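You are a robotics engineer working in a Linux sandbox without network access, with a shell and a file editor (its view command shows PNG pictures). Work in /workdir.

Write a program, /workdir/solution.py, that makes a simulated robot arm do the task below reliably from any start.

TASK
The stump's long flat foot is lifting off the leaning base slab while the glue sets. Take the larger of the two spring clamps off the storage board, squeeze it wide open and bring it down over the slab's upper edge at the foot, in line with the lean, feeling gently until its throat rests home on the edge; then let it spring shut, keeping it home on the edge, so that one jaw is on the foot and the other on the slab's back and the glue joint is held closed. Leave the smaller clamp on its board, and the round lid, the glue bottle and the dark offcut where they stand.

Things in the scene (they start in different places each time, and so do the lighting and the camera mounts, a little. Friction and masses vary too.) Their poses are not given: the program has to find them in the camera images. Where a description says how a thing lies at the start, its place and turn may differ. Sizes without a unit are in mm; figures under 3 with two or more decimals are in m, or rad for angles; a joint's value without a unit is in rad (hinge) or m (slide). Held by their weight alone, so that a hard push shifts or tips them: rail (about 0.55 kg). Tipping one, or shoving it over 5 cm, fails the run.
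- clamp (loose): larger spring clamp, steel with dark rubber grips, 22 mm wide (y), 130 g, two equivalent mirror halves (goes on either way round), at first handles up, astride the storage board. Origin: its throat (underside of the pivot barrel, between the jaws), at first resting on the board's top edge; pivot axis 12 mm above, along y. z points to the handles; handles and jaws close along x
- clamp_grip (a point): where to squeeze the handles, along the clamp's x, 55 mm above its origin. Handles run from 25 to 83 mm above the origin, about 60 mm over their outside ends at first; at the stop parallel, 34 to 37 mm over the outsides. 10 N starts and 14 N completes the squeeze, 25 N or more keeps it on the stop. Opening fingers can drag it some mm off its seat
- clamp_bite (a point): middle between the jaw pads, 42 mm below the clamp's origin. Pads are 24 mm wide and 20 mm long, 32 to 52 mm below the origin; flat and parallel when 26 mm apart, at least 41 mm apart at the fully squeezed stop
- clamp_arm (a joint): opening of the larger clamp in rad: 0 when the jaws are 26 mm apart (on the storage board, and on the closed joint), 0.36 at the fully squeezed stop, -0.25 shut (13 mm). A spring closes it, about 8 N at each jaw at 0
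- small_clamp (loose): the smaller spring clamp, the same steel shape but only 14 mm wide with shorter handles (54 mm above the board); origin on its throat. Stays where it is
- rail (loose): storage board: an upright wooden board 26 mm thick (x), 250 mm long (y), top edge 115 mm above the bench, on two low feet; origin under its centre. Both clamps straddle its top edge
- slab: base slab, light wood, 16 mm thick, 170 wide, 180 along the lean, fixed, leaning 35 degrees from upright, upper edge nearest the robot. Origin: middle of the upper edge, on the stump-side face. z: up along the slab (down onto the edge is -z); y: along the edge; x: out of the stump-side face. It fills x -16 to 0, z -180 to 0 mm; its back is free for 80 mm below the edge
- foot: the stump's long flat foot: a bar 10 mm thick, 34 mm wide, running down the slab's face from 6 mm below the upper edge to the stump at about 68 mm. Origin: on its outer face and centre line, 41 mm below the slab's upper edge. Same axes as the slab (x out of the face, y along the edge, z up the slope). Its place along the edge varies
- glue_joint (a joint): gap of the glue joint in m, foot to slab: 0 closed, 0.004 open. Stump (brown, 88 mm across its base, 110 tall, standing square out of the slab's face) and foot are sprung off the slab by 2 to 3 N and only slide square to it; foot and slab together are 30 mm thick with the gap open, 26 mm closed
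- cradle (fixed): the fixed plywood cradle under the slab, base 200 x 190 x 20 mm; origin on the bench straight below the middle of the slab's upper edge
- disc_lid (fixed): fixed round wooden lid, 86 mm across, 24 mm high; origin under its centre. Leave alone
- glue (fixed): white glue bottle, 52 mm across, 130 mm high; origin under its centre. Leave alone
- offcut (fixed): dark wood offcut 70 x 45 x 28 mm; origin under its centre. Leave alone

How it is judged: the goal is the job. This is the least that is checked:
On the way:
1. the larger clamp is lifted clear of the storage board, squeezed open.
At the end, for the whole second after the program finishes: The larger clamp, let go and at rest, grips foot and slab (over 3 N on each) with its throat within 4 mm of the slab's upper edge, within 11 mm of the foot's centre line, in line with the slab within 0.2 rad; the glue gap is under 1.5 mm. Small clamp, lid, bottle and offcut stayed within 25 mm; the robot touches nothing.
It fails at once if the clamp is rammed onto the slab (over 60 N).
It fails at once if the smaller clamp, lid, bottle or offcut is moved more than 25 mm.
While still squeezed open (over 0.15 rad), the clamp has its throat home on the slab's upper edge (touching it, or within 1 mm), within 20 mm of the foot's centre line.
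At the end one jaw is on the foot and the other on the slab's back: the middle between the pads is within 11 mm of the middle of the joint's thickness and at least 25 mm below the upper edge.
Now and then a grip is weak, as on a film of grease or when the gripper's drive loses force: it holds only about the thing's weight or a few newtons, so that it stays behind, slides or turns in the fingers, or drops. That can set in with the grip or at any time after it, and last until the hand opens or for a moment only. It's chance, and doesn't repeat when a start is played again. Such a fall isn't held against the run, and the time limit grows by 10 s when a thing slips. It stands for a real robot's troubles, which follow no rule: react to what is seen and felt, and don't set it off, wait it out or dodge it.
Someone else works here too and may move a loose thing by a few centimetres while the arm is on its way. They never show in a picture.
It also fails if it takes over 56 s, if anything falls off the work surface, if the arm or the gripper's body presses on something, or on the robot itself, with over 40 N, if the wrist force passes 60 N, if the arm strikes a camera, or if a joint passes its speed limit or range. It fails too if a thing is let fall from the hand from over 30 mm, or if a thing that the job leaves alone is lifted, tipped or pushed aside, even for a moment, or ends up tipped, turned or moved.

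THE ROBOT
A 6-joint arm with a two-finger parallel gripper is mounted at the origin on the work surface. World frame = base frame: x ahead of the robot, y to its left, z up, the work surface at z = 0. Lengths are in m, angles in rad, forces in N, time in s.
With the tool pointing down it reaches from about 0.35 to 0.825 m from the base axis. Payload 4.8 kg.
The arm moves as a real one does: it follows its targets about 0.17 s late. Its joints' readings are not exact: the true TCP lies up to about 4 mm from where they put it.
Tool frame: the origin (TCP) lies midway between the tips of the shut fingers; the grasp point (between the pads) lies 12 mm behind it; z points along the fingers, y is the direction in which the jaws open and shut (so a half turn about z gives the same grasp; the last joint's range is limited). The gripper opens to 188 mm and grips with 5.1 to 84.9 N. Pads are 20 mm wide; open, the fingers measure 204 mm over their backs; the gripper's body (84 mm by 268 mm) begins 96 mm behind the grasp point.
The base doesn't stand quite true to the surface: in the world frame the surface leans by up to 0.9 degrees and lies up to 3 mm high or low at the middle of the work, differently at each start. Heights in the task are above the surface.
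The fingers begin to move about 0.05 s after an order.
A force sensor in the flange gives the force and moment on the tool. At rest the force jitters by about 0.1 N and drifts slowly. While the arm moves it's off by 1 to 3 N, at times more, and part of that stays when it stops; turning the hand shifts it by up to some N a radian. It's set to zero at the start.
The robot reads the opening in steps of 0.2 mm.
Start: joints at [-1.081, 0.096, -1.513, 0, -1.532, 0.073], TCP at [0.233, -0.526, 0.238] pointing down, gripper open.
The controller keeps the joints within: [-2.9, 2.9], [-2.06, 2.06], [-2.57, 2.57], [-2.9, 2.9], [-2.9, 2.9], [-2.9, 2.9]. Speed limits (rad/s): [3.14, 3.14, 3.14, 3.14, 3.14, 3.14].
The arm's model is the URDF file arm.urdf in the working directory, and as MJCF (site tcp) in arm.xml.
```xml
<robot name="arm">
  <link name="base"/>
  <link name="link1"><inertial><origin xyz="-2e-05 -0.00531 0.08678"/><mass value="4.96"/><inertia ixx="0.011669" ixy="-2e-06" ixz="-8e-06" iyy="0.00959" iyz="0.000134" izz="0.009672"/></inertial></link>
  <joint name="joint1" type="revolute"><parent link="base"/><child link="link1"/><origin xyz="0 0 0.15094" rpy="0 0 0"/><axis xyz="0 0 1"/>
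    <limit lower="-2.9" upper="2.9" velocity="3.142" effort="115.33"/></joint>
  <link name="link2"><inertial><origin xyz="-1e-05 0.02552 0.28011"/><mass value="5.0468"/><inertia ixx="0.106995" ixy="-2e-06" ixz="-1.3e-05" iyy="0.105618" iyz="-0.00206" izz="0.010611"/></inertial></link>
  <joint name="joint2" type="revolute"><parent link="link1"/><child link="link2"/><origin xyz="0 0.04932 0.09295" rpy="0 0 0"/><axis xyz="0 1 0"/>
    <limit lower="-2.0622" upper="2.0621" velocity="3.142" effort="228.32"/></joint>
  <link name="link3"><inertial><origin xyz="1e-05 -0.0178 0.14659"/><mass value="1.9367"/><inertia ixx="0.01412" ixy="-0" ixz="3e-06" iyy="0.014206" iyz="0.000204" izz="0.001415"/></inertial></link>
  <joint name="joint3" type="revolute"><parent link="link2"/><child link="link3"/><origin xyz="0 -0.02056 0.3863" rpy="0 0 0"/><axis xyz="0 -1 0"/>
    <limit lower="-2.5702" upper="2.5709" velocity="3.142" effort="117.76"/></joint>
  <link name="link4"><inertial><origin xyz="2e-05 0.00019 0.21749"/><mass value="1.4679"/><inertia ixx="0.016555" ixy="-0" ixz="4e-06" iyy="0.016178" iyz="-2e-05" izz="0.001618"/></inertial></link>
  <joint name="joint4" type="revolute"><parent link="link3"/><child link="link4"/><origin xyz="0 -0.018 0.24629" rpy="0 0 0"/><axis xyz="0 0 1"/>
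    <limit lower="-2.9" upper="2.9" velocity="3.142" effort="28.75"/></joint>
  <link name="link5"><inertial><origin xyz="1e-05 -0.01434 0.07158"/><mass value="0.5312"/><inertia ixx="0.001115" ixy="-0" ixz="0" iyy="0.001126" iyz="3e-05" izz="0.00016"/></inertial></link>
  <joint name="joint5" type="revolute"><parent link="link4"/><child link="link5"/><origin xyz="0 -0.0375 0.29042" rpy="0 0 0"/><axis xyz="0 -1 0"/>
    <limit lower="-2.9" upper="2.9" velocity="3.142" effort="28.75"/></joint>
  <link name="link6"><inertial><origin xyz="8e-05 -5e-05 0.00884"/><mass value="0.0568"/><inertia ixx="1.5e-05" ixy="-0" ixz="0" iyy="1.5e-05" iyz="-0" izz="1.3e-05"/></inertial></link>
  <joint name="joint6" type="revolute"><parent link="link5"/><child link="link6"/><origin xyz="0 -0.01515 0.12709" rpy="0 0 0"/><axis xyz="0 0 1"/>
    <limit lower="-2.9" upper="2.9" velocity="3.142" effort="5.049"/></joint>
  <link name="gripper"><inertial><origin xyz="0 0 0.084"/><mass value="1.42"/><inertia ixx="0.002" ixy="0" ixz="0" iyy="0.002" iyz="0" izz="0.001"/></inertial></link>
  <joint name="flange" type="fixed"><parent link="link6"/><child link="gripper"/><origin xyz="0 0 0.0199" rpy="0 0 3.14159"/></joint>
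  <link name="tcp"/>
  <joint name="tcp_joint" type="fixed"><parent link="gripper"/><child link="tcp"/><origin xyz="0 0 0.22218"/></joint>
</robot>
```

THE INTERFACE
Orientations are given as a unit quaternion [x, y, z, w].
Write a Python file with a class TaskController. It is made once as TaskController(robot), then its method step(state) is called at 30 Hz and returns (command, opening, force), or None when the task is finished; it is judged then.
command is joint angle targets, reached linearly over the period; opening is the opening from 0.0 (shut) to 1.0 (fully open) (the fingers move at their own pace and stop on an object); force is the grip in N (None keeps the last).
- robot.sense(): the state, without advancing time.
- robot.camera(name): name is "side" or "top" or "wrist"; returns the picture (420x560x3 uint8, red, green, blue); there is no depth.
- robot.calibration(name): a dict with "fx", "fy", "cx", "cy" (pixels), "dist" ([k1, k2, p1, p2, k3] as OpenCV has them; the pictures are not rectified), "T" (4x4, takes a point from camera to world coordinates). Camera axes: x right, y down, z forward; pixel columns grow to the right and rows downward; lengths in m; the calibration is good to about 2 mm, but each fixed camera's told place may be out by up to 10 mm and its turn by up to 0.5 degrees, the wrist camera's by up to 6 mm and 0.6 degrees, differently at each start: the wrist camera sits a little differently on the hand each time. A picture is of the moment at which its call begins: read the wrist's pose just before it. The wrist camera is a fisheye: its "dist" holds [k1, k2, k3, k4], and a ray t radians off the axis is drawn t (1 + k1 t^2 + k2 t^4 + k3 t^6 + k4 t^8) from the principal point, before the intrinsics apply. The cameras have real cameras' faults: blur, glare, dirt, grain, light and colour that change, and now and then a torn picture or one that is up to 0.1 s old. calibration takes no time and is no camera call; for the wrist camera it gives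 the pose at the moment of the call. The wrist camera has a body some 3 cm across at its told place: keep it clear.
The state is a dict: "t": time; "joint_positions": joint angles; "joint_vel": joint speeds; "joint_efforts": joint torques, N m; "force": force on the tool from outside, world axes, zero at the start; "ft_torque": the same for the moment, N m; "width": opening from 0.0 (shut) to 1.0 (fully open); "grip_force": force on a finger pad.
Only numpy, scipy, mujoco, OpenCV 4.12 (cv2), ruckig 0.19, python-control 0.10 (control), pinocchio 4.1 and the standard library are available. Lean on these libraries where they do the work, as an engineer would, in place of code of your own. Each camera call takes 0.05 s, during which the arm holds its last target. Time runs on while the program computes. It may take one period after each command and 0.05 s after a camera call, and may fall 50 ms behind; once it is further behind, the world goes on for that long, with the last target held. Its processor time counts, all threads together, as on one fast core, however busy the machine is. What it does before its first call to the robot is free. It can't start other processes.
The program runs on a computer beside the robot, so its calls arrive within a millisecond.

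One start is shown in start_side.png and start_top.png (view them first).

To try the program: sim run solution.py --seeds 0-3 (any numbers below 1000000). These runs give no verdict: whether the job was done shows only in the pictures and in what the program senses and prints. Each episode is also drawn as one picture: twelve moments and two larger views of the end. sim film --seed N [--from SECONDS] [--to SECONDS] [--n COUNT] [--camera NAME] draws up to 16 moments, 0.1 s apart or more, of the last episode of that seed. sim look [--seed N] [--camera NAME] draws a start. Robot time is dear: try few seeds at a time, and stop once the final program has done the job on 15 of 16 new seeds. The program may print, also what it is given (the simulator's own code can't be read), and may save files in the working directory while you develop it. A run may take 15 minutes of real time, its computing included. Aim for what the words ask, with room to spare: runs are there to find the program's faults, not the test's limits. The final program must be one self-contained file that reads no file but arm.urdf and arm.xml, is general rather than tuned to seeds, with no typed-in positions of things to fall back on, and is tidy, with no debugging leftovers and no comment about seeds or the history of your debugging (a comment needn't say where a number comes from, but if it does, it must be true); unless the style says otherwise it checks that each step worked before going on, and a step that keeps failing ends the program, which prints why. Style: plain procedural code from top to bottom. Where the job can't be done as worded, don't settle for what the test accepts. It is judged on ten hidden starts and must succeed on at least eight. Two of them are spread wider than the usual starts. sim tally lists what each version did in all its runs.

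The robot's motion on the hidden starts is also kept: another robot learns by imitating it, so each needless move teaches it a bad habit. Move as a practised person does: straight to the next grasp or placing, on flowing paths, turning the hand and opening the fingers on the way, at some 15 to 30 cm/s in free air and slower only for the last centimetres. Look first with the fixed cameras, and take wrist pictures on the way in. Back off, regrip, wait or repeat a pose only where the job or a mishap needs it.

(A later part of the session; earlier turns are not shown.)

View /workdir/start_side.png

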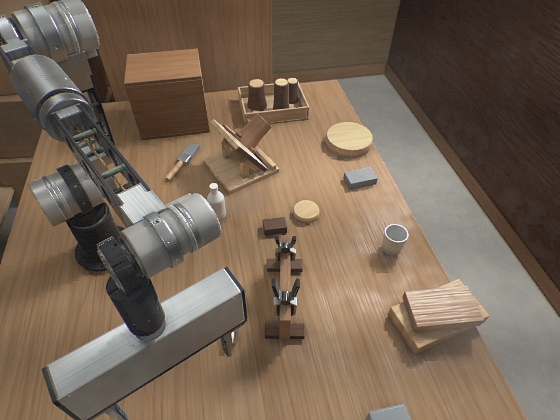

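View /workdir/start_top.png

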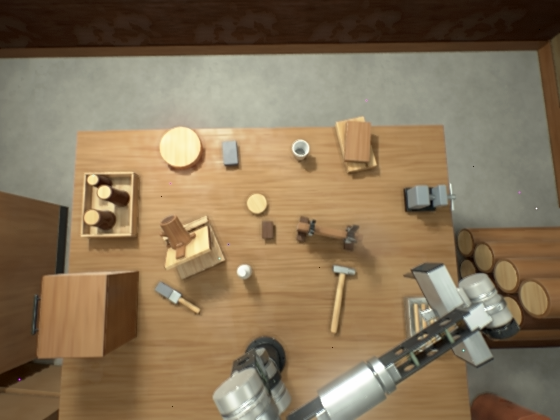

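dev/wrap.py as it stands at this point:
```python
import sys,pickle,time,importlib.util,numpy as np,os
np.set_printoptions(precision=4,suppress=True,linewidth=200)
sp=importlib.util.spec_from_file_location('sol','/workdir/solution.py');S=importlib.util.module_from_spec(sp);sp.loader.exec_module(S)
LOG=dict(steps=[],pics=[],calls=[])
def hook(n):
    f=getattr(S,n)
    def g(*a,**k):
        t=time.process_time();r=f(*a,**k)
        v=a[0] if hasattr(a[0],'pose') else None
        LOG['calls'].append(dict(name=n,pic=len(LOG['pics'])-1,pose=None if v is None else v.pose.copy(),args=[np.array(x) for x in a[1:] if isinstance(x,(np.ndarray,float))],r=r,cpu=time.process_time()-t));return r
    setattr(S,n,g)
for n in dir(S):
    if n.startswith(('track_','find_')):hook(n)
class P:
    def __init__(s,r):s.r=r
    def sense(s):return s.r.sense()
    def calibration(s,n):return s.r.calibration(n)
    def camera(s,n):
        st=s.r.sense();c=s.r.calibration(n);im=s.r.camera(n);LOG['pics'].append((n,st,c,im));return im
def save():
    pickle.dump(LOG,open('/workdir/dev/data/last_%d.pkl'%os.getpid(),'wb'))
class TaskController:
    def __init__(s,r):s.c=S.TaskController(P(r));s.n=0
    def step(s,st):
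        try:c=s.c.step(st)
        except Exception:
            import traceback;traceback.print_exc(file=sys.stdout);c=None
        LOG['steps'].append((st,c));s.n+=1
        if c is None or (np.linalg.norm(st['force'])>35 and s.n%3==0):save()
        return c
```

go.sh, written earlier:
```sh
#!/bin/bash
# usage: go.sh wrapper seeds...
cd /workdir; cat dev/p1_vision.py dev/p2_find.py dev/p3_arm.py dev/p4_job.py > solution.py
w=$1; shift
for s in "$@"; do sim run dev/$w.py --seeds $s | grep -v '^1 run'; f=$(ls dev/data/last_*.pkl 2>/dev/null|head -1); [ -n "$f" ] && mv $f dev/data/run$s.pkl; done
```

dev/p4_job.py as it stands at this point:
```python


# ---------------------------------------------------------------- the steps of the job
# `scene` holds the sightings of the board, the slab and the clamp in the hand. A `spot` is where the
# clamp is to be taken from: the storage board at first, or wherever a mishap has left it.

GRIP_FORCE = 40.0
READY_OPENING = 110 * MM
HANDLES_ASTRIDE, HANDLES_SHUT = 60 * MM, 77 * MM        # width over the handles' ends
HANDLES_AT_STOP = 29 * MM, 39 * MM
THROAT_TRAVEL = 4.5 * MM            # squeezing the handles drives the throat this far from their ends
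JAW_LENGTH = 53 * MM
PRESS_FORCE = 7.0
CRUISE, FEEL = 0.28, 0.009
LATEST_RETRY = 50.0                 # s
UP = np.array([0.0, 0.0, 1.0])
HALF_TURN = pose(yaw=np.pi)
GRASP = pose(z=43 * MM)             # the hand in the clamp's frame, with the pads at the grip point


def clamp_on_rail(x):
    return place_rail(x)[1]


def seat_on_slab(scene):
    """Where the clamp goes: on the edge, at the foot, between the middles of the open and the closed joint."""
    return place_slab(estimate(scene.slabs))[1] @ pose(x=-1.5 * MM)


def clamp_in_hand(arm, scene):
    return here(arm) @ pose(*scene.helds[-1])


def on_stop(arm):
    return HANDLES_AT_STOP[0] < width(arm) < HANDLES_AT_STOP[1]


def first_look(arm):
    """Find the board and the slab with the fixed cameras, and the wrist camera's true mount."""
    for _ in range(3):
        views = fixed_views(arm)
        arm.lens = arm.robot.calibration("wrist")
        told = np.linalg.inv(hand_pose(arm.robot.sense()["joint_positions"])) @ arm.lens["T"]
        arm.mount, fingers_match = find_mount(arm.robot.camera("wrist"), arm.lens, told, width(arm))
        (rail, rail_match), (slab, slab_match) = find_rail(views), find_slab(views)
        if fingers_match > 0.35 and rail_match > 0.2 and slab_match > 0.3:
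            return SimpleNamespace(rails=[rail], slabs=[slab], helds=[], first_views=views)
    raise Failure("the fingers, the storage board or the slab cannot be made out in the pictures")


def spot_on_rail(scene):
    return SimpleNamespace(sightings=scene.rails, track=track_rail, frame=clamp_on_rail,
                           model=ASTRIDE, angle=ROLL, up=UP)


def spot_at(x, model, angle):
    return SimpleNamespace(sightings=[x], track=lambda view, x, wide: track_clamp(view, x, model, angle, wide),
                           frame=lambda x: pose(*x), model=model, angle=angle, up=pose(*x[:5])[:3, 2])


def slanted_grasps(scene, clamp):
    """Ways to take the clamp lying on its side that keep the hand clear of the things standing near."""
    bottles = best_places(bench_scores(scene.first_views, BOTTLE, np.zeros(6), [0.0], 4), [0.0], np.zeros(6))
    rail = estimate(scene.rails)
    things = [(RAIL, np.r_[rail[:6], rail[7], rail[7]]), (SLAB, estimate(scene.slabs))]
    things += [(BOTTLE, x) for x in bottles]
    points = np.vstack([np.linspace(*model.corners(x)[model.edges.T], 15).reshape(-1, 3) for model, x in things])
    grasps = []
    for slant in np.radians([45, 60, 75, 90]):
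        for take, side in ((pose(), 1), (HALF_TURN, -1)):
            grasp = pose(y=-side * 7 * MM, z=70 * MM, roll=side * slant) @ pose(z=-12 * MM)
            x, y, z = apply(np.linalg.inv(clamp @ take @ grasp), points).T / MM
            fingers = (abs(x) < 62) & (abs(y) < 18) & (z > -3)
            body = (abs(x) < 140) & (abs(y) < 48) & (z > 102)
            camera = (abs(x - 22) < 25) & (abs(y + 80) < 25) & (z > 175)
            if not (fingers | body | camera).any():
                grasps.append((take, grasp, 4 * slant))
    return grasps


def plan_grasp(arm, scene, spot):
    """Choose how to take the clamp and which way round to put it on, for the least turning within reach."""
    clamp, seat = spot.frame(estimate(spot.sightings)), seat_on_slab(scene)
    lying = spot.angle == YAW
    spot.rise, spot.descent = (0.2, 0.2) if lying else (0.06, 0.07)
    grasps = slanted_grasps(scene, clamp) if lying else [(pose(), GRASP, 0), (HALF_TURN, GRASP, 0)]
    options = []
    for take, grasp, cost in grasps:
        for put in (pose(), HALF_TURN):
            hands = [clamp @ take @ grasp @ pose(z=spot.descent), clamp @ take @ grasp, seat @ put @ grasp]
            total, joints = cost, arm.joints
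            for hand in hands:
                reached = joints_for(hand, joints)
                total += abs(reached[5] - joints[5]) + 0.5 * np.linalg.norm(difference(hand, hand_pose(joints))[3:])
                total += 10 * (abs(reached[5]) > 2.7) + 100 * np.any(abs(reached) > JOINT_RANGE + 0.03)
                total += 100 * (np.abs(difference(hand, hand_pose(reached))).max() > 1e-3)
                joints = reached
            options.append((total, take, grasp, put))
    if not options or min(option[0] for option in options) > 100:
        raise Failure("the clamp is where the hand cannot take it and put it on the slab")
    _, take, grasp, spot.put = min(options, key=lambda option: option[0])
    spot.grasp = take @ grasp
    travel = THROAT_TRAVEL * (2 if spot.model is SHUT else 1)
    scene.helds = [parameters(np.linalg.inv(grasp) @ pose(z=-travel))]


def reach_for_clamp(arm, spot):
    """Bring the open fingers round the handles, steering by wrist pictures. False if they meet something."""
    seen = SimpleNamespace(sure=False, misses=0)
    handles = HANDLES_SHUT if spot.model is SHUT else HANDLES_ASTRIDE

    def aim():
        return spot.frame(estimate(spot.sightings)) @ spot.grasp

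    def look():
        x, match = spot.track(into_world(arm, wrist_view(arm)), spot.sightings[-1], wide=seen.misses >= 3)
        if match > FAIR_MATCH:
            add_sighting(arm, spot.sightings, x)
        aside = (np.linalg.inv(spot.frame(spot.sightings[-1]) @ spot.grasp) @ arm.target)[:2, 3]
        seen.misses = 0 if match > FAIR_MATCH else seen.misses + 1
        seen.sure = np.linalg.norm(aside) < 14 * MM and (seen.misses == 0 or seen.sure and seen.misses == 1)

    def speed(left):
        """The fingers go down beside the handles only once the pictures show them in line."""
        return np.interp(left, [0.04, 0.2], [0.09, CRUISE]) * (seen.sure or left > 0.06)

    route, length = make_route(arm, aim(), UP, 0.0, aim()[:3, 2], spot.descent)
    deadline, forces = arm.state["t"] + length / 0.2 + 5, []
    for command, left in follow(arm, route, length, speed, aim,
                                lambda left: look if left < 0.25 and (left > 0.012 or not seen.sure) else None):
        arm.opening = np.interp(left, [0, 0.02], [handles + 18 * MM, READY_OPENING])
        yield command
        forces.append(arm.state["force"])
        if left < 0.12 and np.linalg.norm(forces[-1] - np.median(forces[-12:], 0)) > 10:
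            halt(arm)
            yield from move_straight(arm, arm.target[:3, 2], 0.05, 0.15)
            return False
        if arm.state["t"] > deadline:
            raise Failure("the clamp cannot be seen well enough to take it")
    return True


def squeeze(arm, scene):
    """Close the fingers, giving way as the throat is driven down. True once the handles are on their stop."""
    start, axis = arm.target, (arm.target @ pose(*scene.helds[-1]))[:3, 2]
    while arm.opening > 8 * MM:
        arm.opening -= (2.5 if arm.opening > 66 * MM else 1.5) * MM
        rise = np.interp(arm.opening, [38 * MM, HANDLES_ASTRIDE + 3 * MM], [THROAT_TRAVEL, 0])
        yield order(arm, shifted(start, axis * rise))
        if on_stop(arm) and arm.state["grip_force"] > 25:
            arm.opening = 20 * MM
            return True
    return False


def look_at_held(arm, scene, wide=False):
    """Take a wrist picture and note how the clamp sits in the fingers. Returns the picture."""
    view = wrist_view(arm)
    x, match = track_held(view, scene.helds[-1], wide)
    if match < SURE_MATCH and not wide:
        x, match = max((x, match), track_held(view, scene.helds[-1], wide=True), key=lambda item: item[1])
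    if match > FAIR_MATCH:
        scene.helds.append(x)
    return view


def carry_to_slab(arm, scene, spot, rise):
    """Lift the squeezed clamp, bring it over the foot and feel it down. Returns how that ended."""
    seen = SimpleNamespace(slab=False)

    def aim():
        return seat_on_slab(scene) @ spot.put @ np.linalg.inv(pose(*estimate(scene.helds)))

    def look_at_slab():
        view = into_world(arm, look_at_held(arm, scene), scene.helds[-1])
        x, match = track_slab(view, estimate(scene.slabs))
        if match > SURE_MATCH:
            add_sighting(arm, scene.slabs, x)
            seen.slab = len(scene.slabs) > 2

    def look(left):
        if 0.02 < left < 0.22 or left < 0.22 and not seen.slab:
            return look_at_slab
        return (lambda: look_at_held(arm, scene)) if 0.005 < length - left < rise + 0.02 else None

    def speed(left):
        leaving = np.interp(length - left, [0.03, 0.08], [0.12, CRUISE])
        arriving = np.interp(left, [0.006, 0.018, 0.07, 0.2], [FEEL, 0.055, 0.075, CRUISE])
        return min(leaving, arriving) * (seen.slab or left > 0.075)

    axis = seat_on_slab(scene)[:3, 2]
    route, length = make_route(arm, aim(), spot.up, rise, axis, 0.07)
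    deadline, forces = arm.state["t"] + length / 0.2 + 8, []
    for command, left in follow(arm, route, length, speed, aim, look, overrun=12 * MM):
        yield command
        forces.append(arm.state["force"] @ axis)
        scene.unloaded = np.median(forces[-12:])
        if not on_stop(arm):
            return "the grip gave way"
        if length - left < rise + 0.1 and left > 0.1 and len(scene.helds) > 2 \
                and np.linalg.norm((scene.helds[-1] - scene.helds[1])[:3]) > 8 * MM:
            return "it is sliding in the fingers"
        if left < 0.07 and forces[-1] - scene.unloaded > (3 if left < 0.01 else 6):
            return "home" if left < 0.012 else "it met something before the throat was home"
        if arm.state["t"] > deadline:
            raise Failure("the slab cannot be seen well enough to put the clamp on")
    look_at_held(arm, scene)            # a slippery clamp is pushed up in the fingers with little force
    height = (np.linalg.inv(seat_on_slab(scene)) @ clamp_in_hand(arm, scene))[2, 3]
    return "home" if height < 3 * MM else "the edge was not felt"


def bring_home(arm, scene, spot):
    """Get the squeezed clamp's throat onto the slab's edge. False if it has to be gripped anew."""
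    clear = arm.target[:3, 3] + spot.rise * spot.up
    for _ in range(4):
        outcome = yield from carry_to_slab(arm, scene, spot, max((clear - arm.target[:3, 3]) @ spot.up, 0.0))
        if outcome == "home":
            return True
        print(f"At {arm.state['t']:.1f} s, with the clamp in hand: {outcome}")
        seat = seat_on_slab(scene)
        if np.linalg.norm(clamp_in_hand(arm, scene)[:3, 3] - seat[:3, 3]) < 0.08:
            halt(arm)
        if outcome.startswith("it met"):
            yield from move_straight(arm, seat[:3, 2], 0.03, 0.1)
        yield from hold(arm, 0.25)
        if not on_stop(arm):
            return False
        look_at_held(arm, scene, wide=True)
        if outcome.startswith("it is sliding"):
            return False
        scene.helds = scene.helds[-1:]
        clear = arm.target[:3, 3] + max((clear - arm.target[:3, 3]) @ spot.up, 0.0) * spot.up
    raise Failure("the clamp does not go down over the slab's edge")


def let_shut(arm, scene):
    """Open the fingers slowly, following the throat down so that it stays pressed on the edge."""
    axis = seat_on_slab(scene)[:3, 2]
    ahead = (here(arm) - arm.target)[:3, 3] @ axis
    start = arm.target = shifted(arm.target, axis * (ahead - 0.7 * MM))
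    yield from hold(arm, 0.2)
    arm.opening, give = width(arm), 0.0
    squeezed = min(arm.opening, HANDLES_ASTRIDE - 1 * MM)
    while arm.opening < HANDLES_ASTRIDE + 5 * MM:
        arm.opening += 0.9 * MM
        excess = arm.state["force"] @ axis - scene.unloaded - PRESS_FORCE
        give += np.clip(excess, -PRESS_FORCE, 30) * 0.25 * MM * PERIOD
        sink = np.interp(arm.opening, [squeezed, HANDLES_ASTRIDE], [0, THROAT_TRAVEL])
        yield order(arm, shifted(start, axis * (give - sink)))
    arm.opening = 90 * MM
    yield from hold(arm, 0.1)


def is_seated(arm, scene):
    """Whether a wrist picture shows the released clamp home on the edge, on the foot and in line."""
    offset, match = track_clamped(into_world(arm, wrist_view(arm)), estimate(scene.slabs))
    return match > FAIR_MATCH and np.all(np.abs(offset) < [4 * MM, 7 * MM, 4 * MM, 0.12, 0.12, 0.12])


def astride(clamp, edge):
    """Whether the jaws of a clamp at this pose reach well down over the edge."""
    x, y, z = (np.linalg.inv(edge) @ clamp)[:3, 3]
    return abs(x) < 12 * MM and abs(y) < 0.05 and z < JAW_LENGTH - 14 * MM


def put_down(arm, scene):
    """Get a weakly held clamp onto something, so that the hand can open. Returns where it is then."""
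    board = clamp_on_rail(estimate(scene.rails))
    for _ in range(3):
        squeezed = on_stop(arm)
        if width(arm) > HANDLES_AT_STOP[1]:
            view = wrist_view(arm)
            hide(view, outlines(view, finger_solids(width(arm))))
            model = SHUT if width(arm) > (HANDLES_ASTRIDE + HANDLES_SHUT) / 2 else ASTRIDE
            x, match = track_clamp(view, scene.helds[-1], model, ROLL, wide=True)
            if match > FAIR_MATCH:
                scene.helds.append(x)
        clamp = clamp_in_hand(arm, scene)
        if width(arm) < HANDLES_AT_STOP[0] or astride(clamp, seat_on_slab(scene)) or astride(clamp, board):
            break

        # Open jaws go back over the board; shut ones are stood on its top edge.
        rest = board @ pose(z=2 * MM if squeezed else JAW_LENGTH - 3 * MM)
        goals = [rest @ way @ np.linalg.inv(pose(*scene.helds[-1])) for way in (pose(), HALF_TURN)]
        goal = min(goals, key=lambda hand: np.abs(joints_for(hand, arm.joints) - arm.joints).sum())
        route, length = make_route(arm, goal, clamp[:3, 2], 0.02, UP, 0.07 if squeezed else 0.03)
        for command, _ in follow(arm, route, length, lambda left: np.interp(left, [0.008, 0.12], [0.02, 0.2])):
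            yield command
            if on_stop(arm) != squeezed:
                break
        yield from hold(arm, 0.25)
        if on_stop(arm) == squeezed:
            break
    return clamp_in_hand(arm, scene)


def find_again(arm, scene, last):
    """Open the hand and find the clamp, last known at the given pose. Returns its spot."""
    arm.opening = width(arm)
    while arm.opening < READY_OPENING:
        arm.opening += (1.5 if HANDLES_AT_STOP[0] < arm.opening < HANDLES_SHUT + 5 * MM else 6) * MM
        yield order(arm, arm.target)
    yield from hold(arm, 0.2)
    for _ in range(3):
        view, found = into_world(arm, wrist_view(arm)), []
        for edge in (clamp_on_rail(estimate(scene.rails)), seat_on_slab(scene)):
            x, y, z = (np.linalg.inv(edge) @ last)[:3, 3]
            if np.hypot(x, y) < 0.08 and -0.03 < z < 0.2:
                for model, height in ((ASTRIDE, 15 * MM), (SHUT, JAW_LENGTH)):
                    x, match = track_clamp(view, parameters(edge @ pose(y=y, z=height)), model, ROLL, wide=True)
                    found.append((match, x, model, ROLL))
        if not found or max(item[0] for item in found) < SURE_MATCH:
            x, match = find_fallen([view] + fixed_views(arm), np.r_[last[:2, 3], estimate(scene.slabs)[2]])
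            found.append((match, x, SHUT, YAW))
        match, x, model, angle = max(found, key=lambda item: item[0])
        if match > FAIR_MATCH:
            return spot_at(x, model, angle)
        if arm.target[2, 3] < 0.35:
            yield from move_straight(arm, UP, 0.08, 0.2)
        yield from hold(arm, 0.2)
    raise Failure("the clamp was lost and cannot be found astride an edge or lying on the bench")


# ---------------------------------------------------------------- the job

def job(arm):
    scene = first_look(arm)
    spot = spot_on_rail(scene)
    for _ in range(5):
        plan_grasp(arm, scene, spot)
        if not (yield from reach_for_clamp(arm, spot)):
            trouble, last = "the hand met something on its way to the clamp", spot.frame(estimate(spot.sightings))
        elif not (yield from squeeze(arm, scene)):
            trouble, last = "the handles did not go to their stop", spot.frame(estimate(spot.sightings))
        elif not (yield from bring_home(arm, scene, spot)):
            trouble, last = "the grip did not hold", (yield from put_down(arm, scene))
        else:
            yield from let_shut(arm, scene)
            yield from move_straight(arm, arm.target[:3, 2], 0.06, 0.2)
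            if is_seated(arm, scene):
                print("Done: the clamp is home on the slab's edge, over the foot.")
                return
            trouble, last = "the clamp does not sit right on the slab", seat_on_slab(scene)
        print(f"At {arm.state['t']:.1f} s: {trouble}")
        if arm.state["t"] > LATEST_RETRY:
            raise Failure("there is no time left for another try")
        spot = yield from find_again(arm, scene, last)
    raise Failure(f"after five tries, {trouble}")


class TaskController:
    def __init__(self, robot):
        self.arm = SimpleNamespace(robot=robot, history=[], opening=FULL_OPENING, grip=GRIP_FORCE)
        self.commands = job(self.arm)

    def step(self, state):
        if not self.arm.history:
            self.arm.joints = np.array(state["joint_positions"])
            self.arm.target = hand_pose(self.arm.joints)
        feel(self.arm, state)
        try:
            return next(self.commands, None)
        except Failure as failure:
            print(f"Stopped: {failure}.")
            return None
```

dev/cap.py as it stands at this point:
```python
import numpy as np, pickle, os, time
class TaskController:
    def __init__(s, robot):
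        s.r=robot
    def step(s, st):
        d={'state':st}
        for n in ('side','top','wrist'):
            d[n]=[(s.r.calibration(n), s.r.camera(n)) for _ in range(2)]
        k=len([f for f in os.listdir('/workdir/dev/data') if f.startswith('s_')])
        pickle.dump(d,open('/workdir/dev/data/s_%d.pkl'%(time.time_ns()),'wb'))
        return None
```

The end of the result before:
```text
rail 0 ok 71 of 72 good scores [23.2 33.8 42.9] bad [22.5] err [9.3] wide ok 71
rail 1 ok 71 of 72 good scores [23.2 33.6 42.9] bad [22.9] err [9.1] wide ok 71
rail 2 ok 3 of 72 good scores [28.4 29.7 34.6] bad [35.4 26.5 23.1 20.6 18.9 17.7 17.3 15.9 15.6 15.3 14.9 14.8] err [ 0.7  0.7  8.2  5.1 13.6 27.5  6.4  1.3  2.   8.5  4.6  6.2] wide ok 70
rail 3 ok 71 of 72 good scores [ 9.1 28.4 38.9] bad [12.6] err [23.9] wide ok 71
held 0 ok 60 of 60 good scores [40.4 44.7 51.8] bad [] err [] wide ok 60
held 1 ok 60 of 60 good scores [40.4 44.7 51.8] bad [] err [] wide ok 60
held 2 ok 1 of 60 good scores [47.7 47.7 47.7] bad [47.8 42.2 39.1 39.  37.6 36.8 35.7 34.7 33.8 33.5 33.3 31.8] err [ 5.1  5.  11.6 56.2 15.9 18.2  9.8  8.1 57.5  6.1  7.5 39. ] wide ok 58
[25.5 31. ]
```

```bash
cd /workdir/dev; python3 - <<'E'
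s=open('p4_job.py').read()
a=s.index('def look_at_held');b=s.index('def carry_to_slab')
s=s[:a]+'''def look_at_held(arm, scene):
    """Take a wrist picture and note how the clamp sits in the fingers. Returns the picture."""
    view = wrist_view(arm)
    x, match = track_held(view, scene.helds[-1])
    change = x - scene.helds[-1]
    if match < SURE_MATCH or np.linalg.norm(change[:3]) > 7 * MM or abs(change[ROLL]) > 0.05:
        x, match = max((x, match), track_held(view, scene.helds[-1], wide=True), key=lambda item: item[1])
    if match > FAIR_MATCH:
        scene.helds.append(x)
    return view


'''+s[b:]
s=s.replace("look_at_held(arm, scene, wide=True)","look_at_held(arm, scene)")
open('p4_job.py','w').write(s)
E
cat > inj.py <<'E'
import sys;sys.path.insert(0,'/workdir/dev')
import wrap,numpy as np
mode,when,val=open('/workdir/dev/fault.txt').read().split();val=float(val)
class TaskController(wrap.TaskController):
    t0=None;on=None;done=False;z0=None;prev=1
    def step(s,st):
        c=super().step(st)
        if c is None:return c
        q,o,f=c;H=wrap.S.hand_pose(st['joint_positions'])
        if s.t0 is None and st['grip_force']>25:s.t0=st['t'];s.p0=H[:3,3].copy()
        if s.on is None:
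            if when=='grasp':go=o<.35
            elif when=='time':go=s.t0 is not None and st['t']>s.t0+val
            elif when=='lift':go=s.t0 is not None and H[2,3]-s.p0[2]>val
            elif when=='insert':go=s.t0 is not None and H[2,2]<.83 and H[2,3]<.214+val*.82
            if go:s.on=st['t'];print('FAULT',mode,st['t'],H[:3,3])
        if s.on is not None and not s.done:
            if mode=='weak':
                f=5.1
                if o>st['width']+.01:s.done=True;print('fault ends',st['t'])
            if mode=='blip':
                f=5.1;s.done=st['t']>s.on+.2
            if mode=='drop':
                o=.55;s.done=st['t']>s.on+.4
        return q,o,f
E
run(){ echo "== $1 $2 $3"; echo $1 $2 $3 > fault.txt; ./go.sh inj $4 | grep -v printed; }; run weak grasp 0 20; run weak time 1.6 21; run weak insert 0.025 22; run drop time 1.5 23; python3 end.py 20 21 22 23
```

```text
== weak grasp 0
seed 20: stopped at 15.83 s: the program stopped with an error, or used up its computing time (15.83 s, 0.53 s of it while the program computed)
  peaks (forces smoothed over 0.04 s; joint_speed as a share of its limit): {'wrist_N': 6.64, 'joint_speed': 0.37}
    Traceback (most recent call last):
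      File "/workdir/dev/inj.py", line 7, in step
        c=super().step(st)
      File "/workdir/dev/wrap.py", line 29, in step
        if c is None or (np.linalg.norm(st['force'])>35 and s.n%3==0):save()
                                                                      ~~~~^^
      File "/workdir/dev/wrap.py", line 21, in save
        pickle.dump(LOG,open('/workdir/dev/data/last_%d.pkl'%os.getpid(),'wb'))
        ~~~~~~~~~~~^^^^^^^^^^^^^^^^^^^^^^^^^^^^^^^^^^^^^^^^^^^^^^^^^^^^^^^^^^^^
    TypeError: cannot pickle 'generator' object
    FAULT weak 4.6333 [0.4616 0.139  0.1566]
    At 6.0 s: the handles did not go to their stop
    fault ends 6.0
    Done: the clamp is home on the slab's edge, over the foot.
seed 20 drawn, picture: /workdir/pics/film_31_20.png
== weak time 1.6
seed 21: stopped at 20.97 s: the program stopped with an error, or used up its computing time (20.97 s, 0.48 s of it while the program computed)
  peaks (forces smoothed over 0.04 s; joint_speed as a share of its limit): {'wrist_N': 11.67, 'joint_speed': 0.39}
    Traceback (most recent call last):
      File "/workdir/dev/inj.py", line 7, in step
        c=super().step(st)
      File "/workdir/dev/wrap.py", line 29, in step
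        if c is None or (np.linalg.norm(st['force'])>35 and s.n%3==0):save()
                                                                      ~~~~^^
      File "/workdir/dev/wrap.py", line 21, in save
        pickle.dump(LOG,open('/workdir/dev/data/last_%d.pkl'%os.getpid(),'wb'))
        ~~~~~~~~~~~^^^^^^^^^^^^^^^^^^^^^^^^^^^^^^^^^^^^^^^^^^^^^^^^^^^^^^^^^^^^
    TypeError: cannot pickle 'generator' object
    FAULT weak 7.0167 [0.5465 0.0709 0.3346]
    At 7.0 s, with the clamp in hand: the grip gave way
    At 11.1 s: the grip did not hold
    fault ends 11.1667
    Done: the clamp is home on the slab's edge, over the foot.
seed 21 drawn, picture: /workdir/pics/film_32_21.png
== weak insert 0.025
seed 22: stopped at 16.31 s: the program stopped with an error, or used up its computing time (16.31 s, 0.53 s of it while the program computed)
  peaks (forces smoothed over 0.04 s; joint_speed as a share of its limit): {'wrist_N': 14.21, 'joint_speed': 0.3}
    Traceback (most recent call last):
      File "/workdir/dev/inj.py", line 7, in step
        c=super().step(st)
      File "/workdir/dev/wrap.py", line 29, in step
        if c is None or (np.linalg.norm(st['force'])>35 and s.n%3==0):save()
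                                                                      ~~~~^^
      File "/workdir/dev/wrap.py", line 21, in save
        pickle.dump(LOG,open('/workdir/dev/data/last_%d.pkl'%os.getpid(),'wb'))
        ~~~~~~~~~~~^^^^^^^^^^^^^^^^^^^^^^^^^^^^^^^^^^^^^^^^^^^^^^^^^^^^^^^^^^^^
    TypeError: cannot pickle 'generator' object
    FAULT weak 9.6167 [ 0.4626 -0.1466  0.2329]
    At 9.7 s, with the clamp in hand: the grip gave way
    At 9.9 s: the grip did not hold
    fault ends 10.0
    Done: the clamp is home on the slab's edge, over the foot.
seed 22 drawn, picture: /workdir/pics/film_33_22.png
== drop time 1.5
seed 23: stopped at 15.51 s: the program stopped with an error, or used up its computing time (15.51 s, 0.86 s of it while the program computed)
  peaks (forces smoothed over 0.04 s; joint_speed as a share of its limit): {'wrist_N': 14.73, 'joint_speed': 0.68}
    Traceback (most recent call last):
      File "/workdir/dev/inj.py", line 7, in step
        c=super().step(st)
      File "/workdir/dev/wrap.py", line 29, in step
        if c is None or (np.linalg.norm(st['force'])>35 and s.n%3==0):save()
                                                                      ~~~~^^
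      File "/workdir/dev/wrap.py", line 21, in save
        pickle.dump(LOG,open('/workdir/dev/data/last_%d.pkl'%os.getpid(),'wb'))
        ~~~~~~~~~~~^^^^^^^^^^^^^^^^^^^^^^^^^^^^^^^^^^^^^^^^^^^^^^^^^^^^^^^^^^^^
    TypeError: cannot pickle 'generator' object
    FAULT drop 5.9417 [ 0.4602 -0.0987  0.3177]
    At 6.1 s, with the clamp in hand: the grip gave way
    At 7.1 s: the grip did not hold
    Stopped: the clamp cannot be seen well enough to take it.
seed 23 drawn, picture: /workdir/pics/film_34_23.png
Traceback (most recent call last):
  File "/workdir/dev/end.py", line 10, in <module>
    L=pickle.load(open('data/run%s.pkl'%a,'rb'))
EOFError: Ran out of input
```

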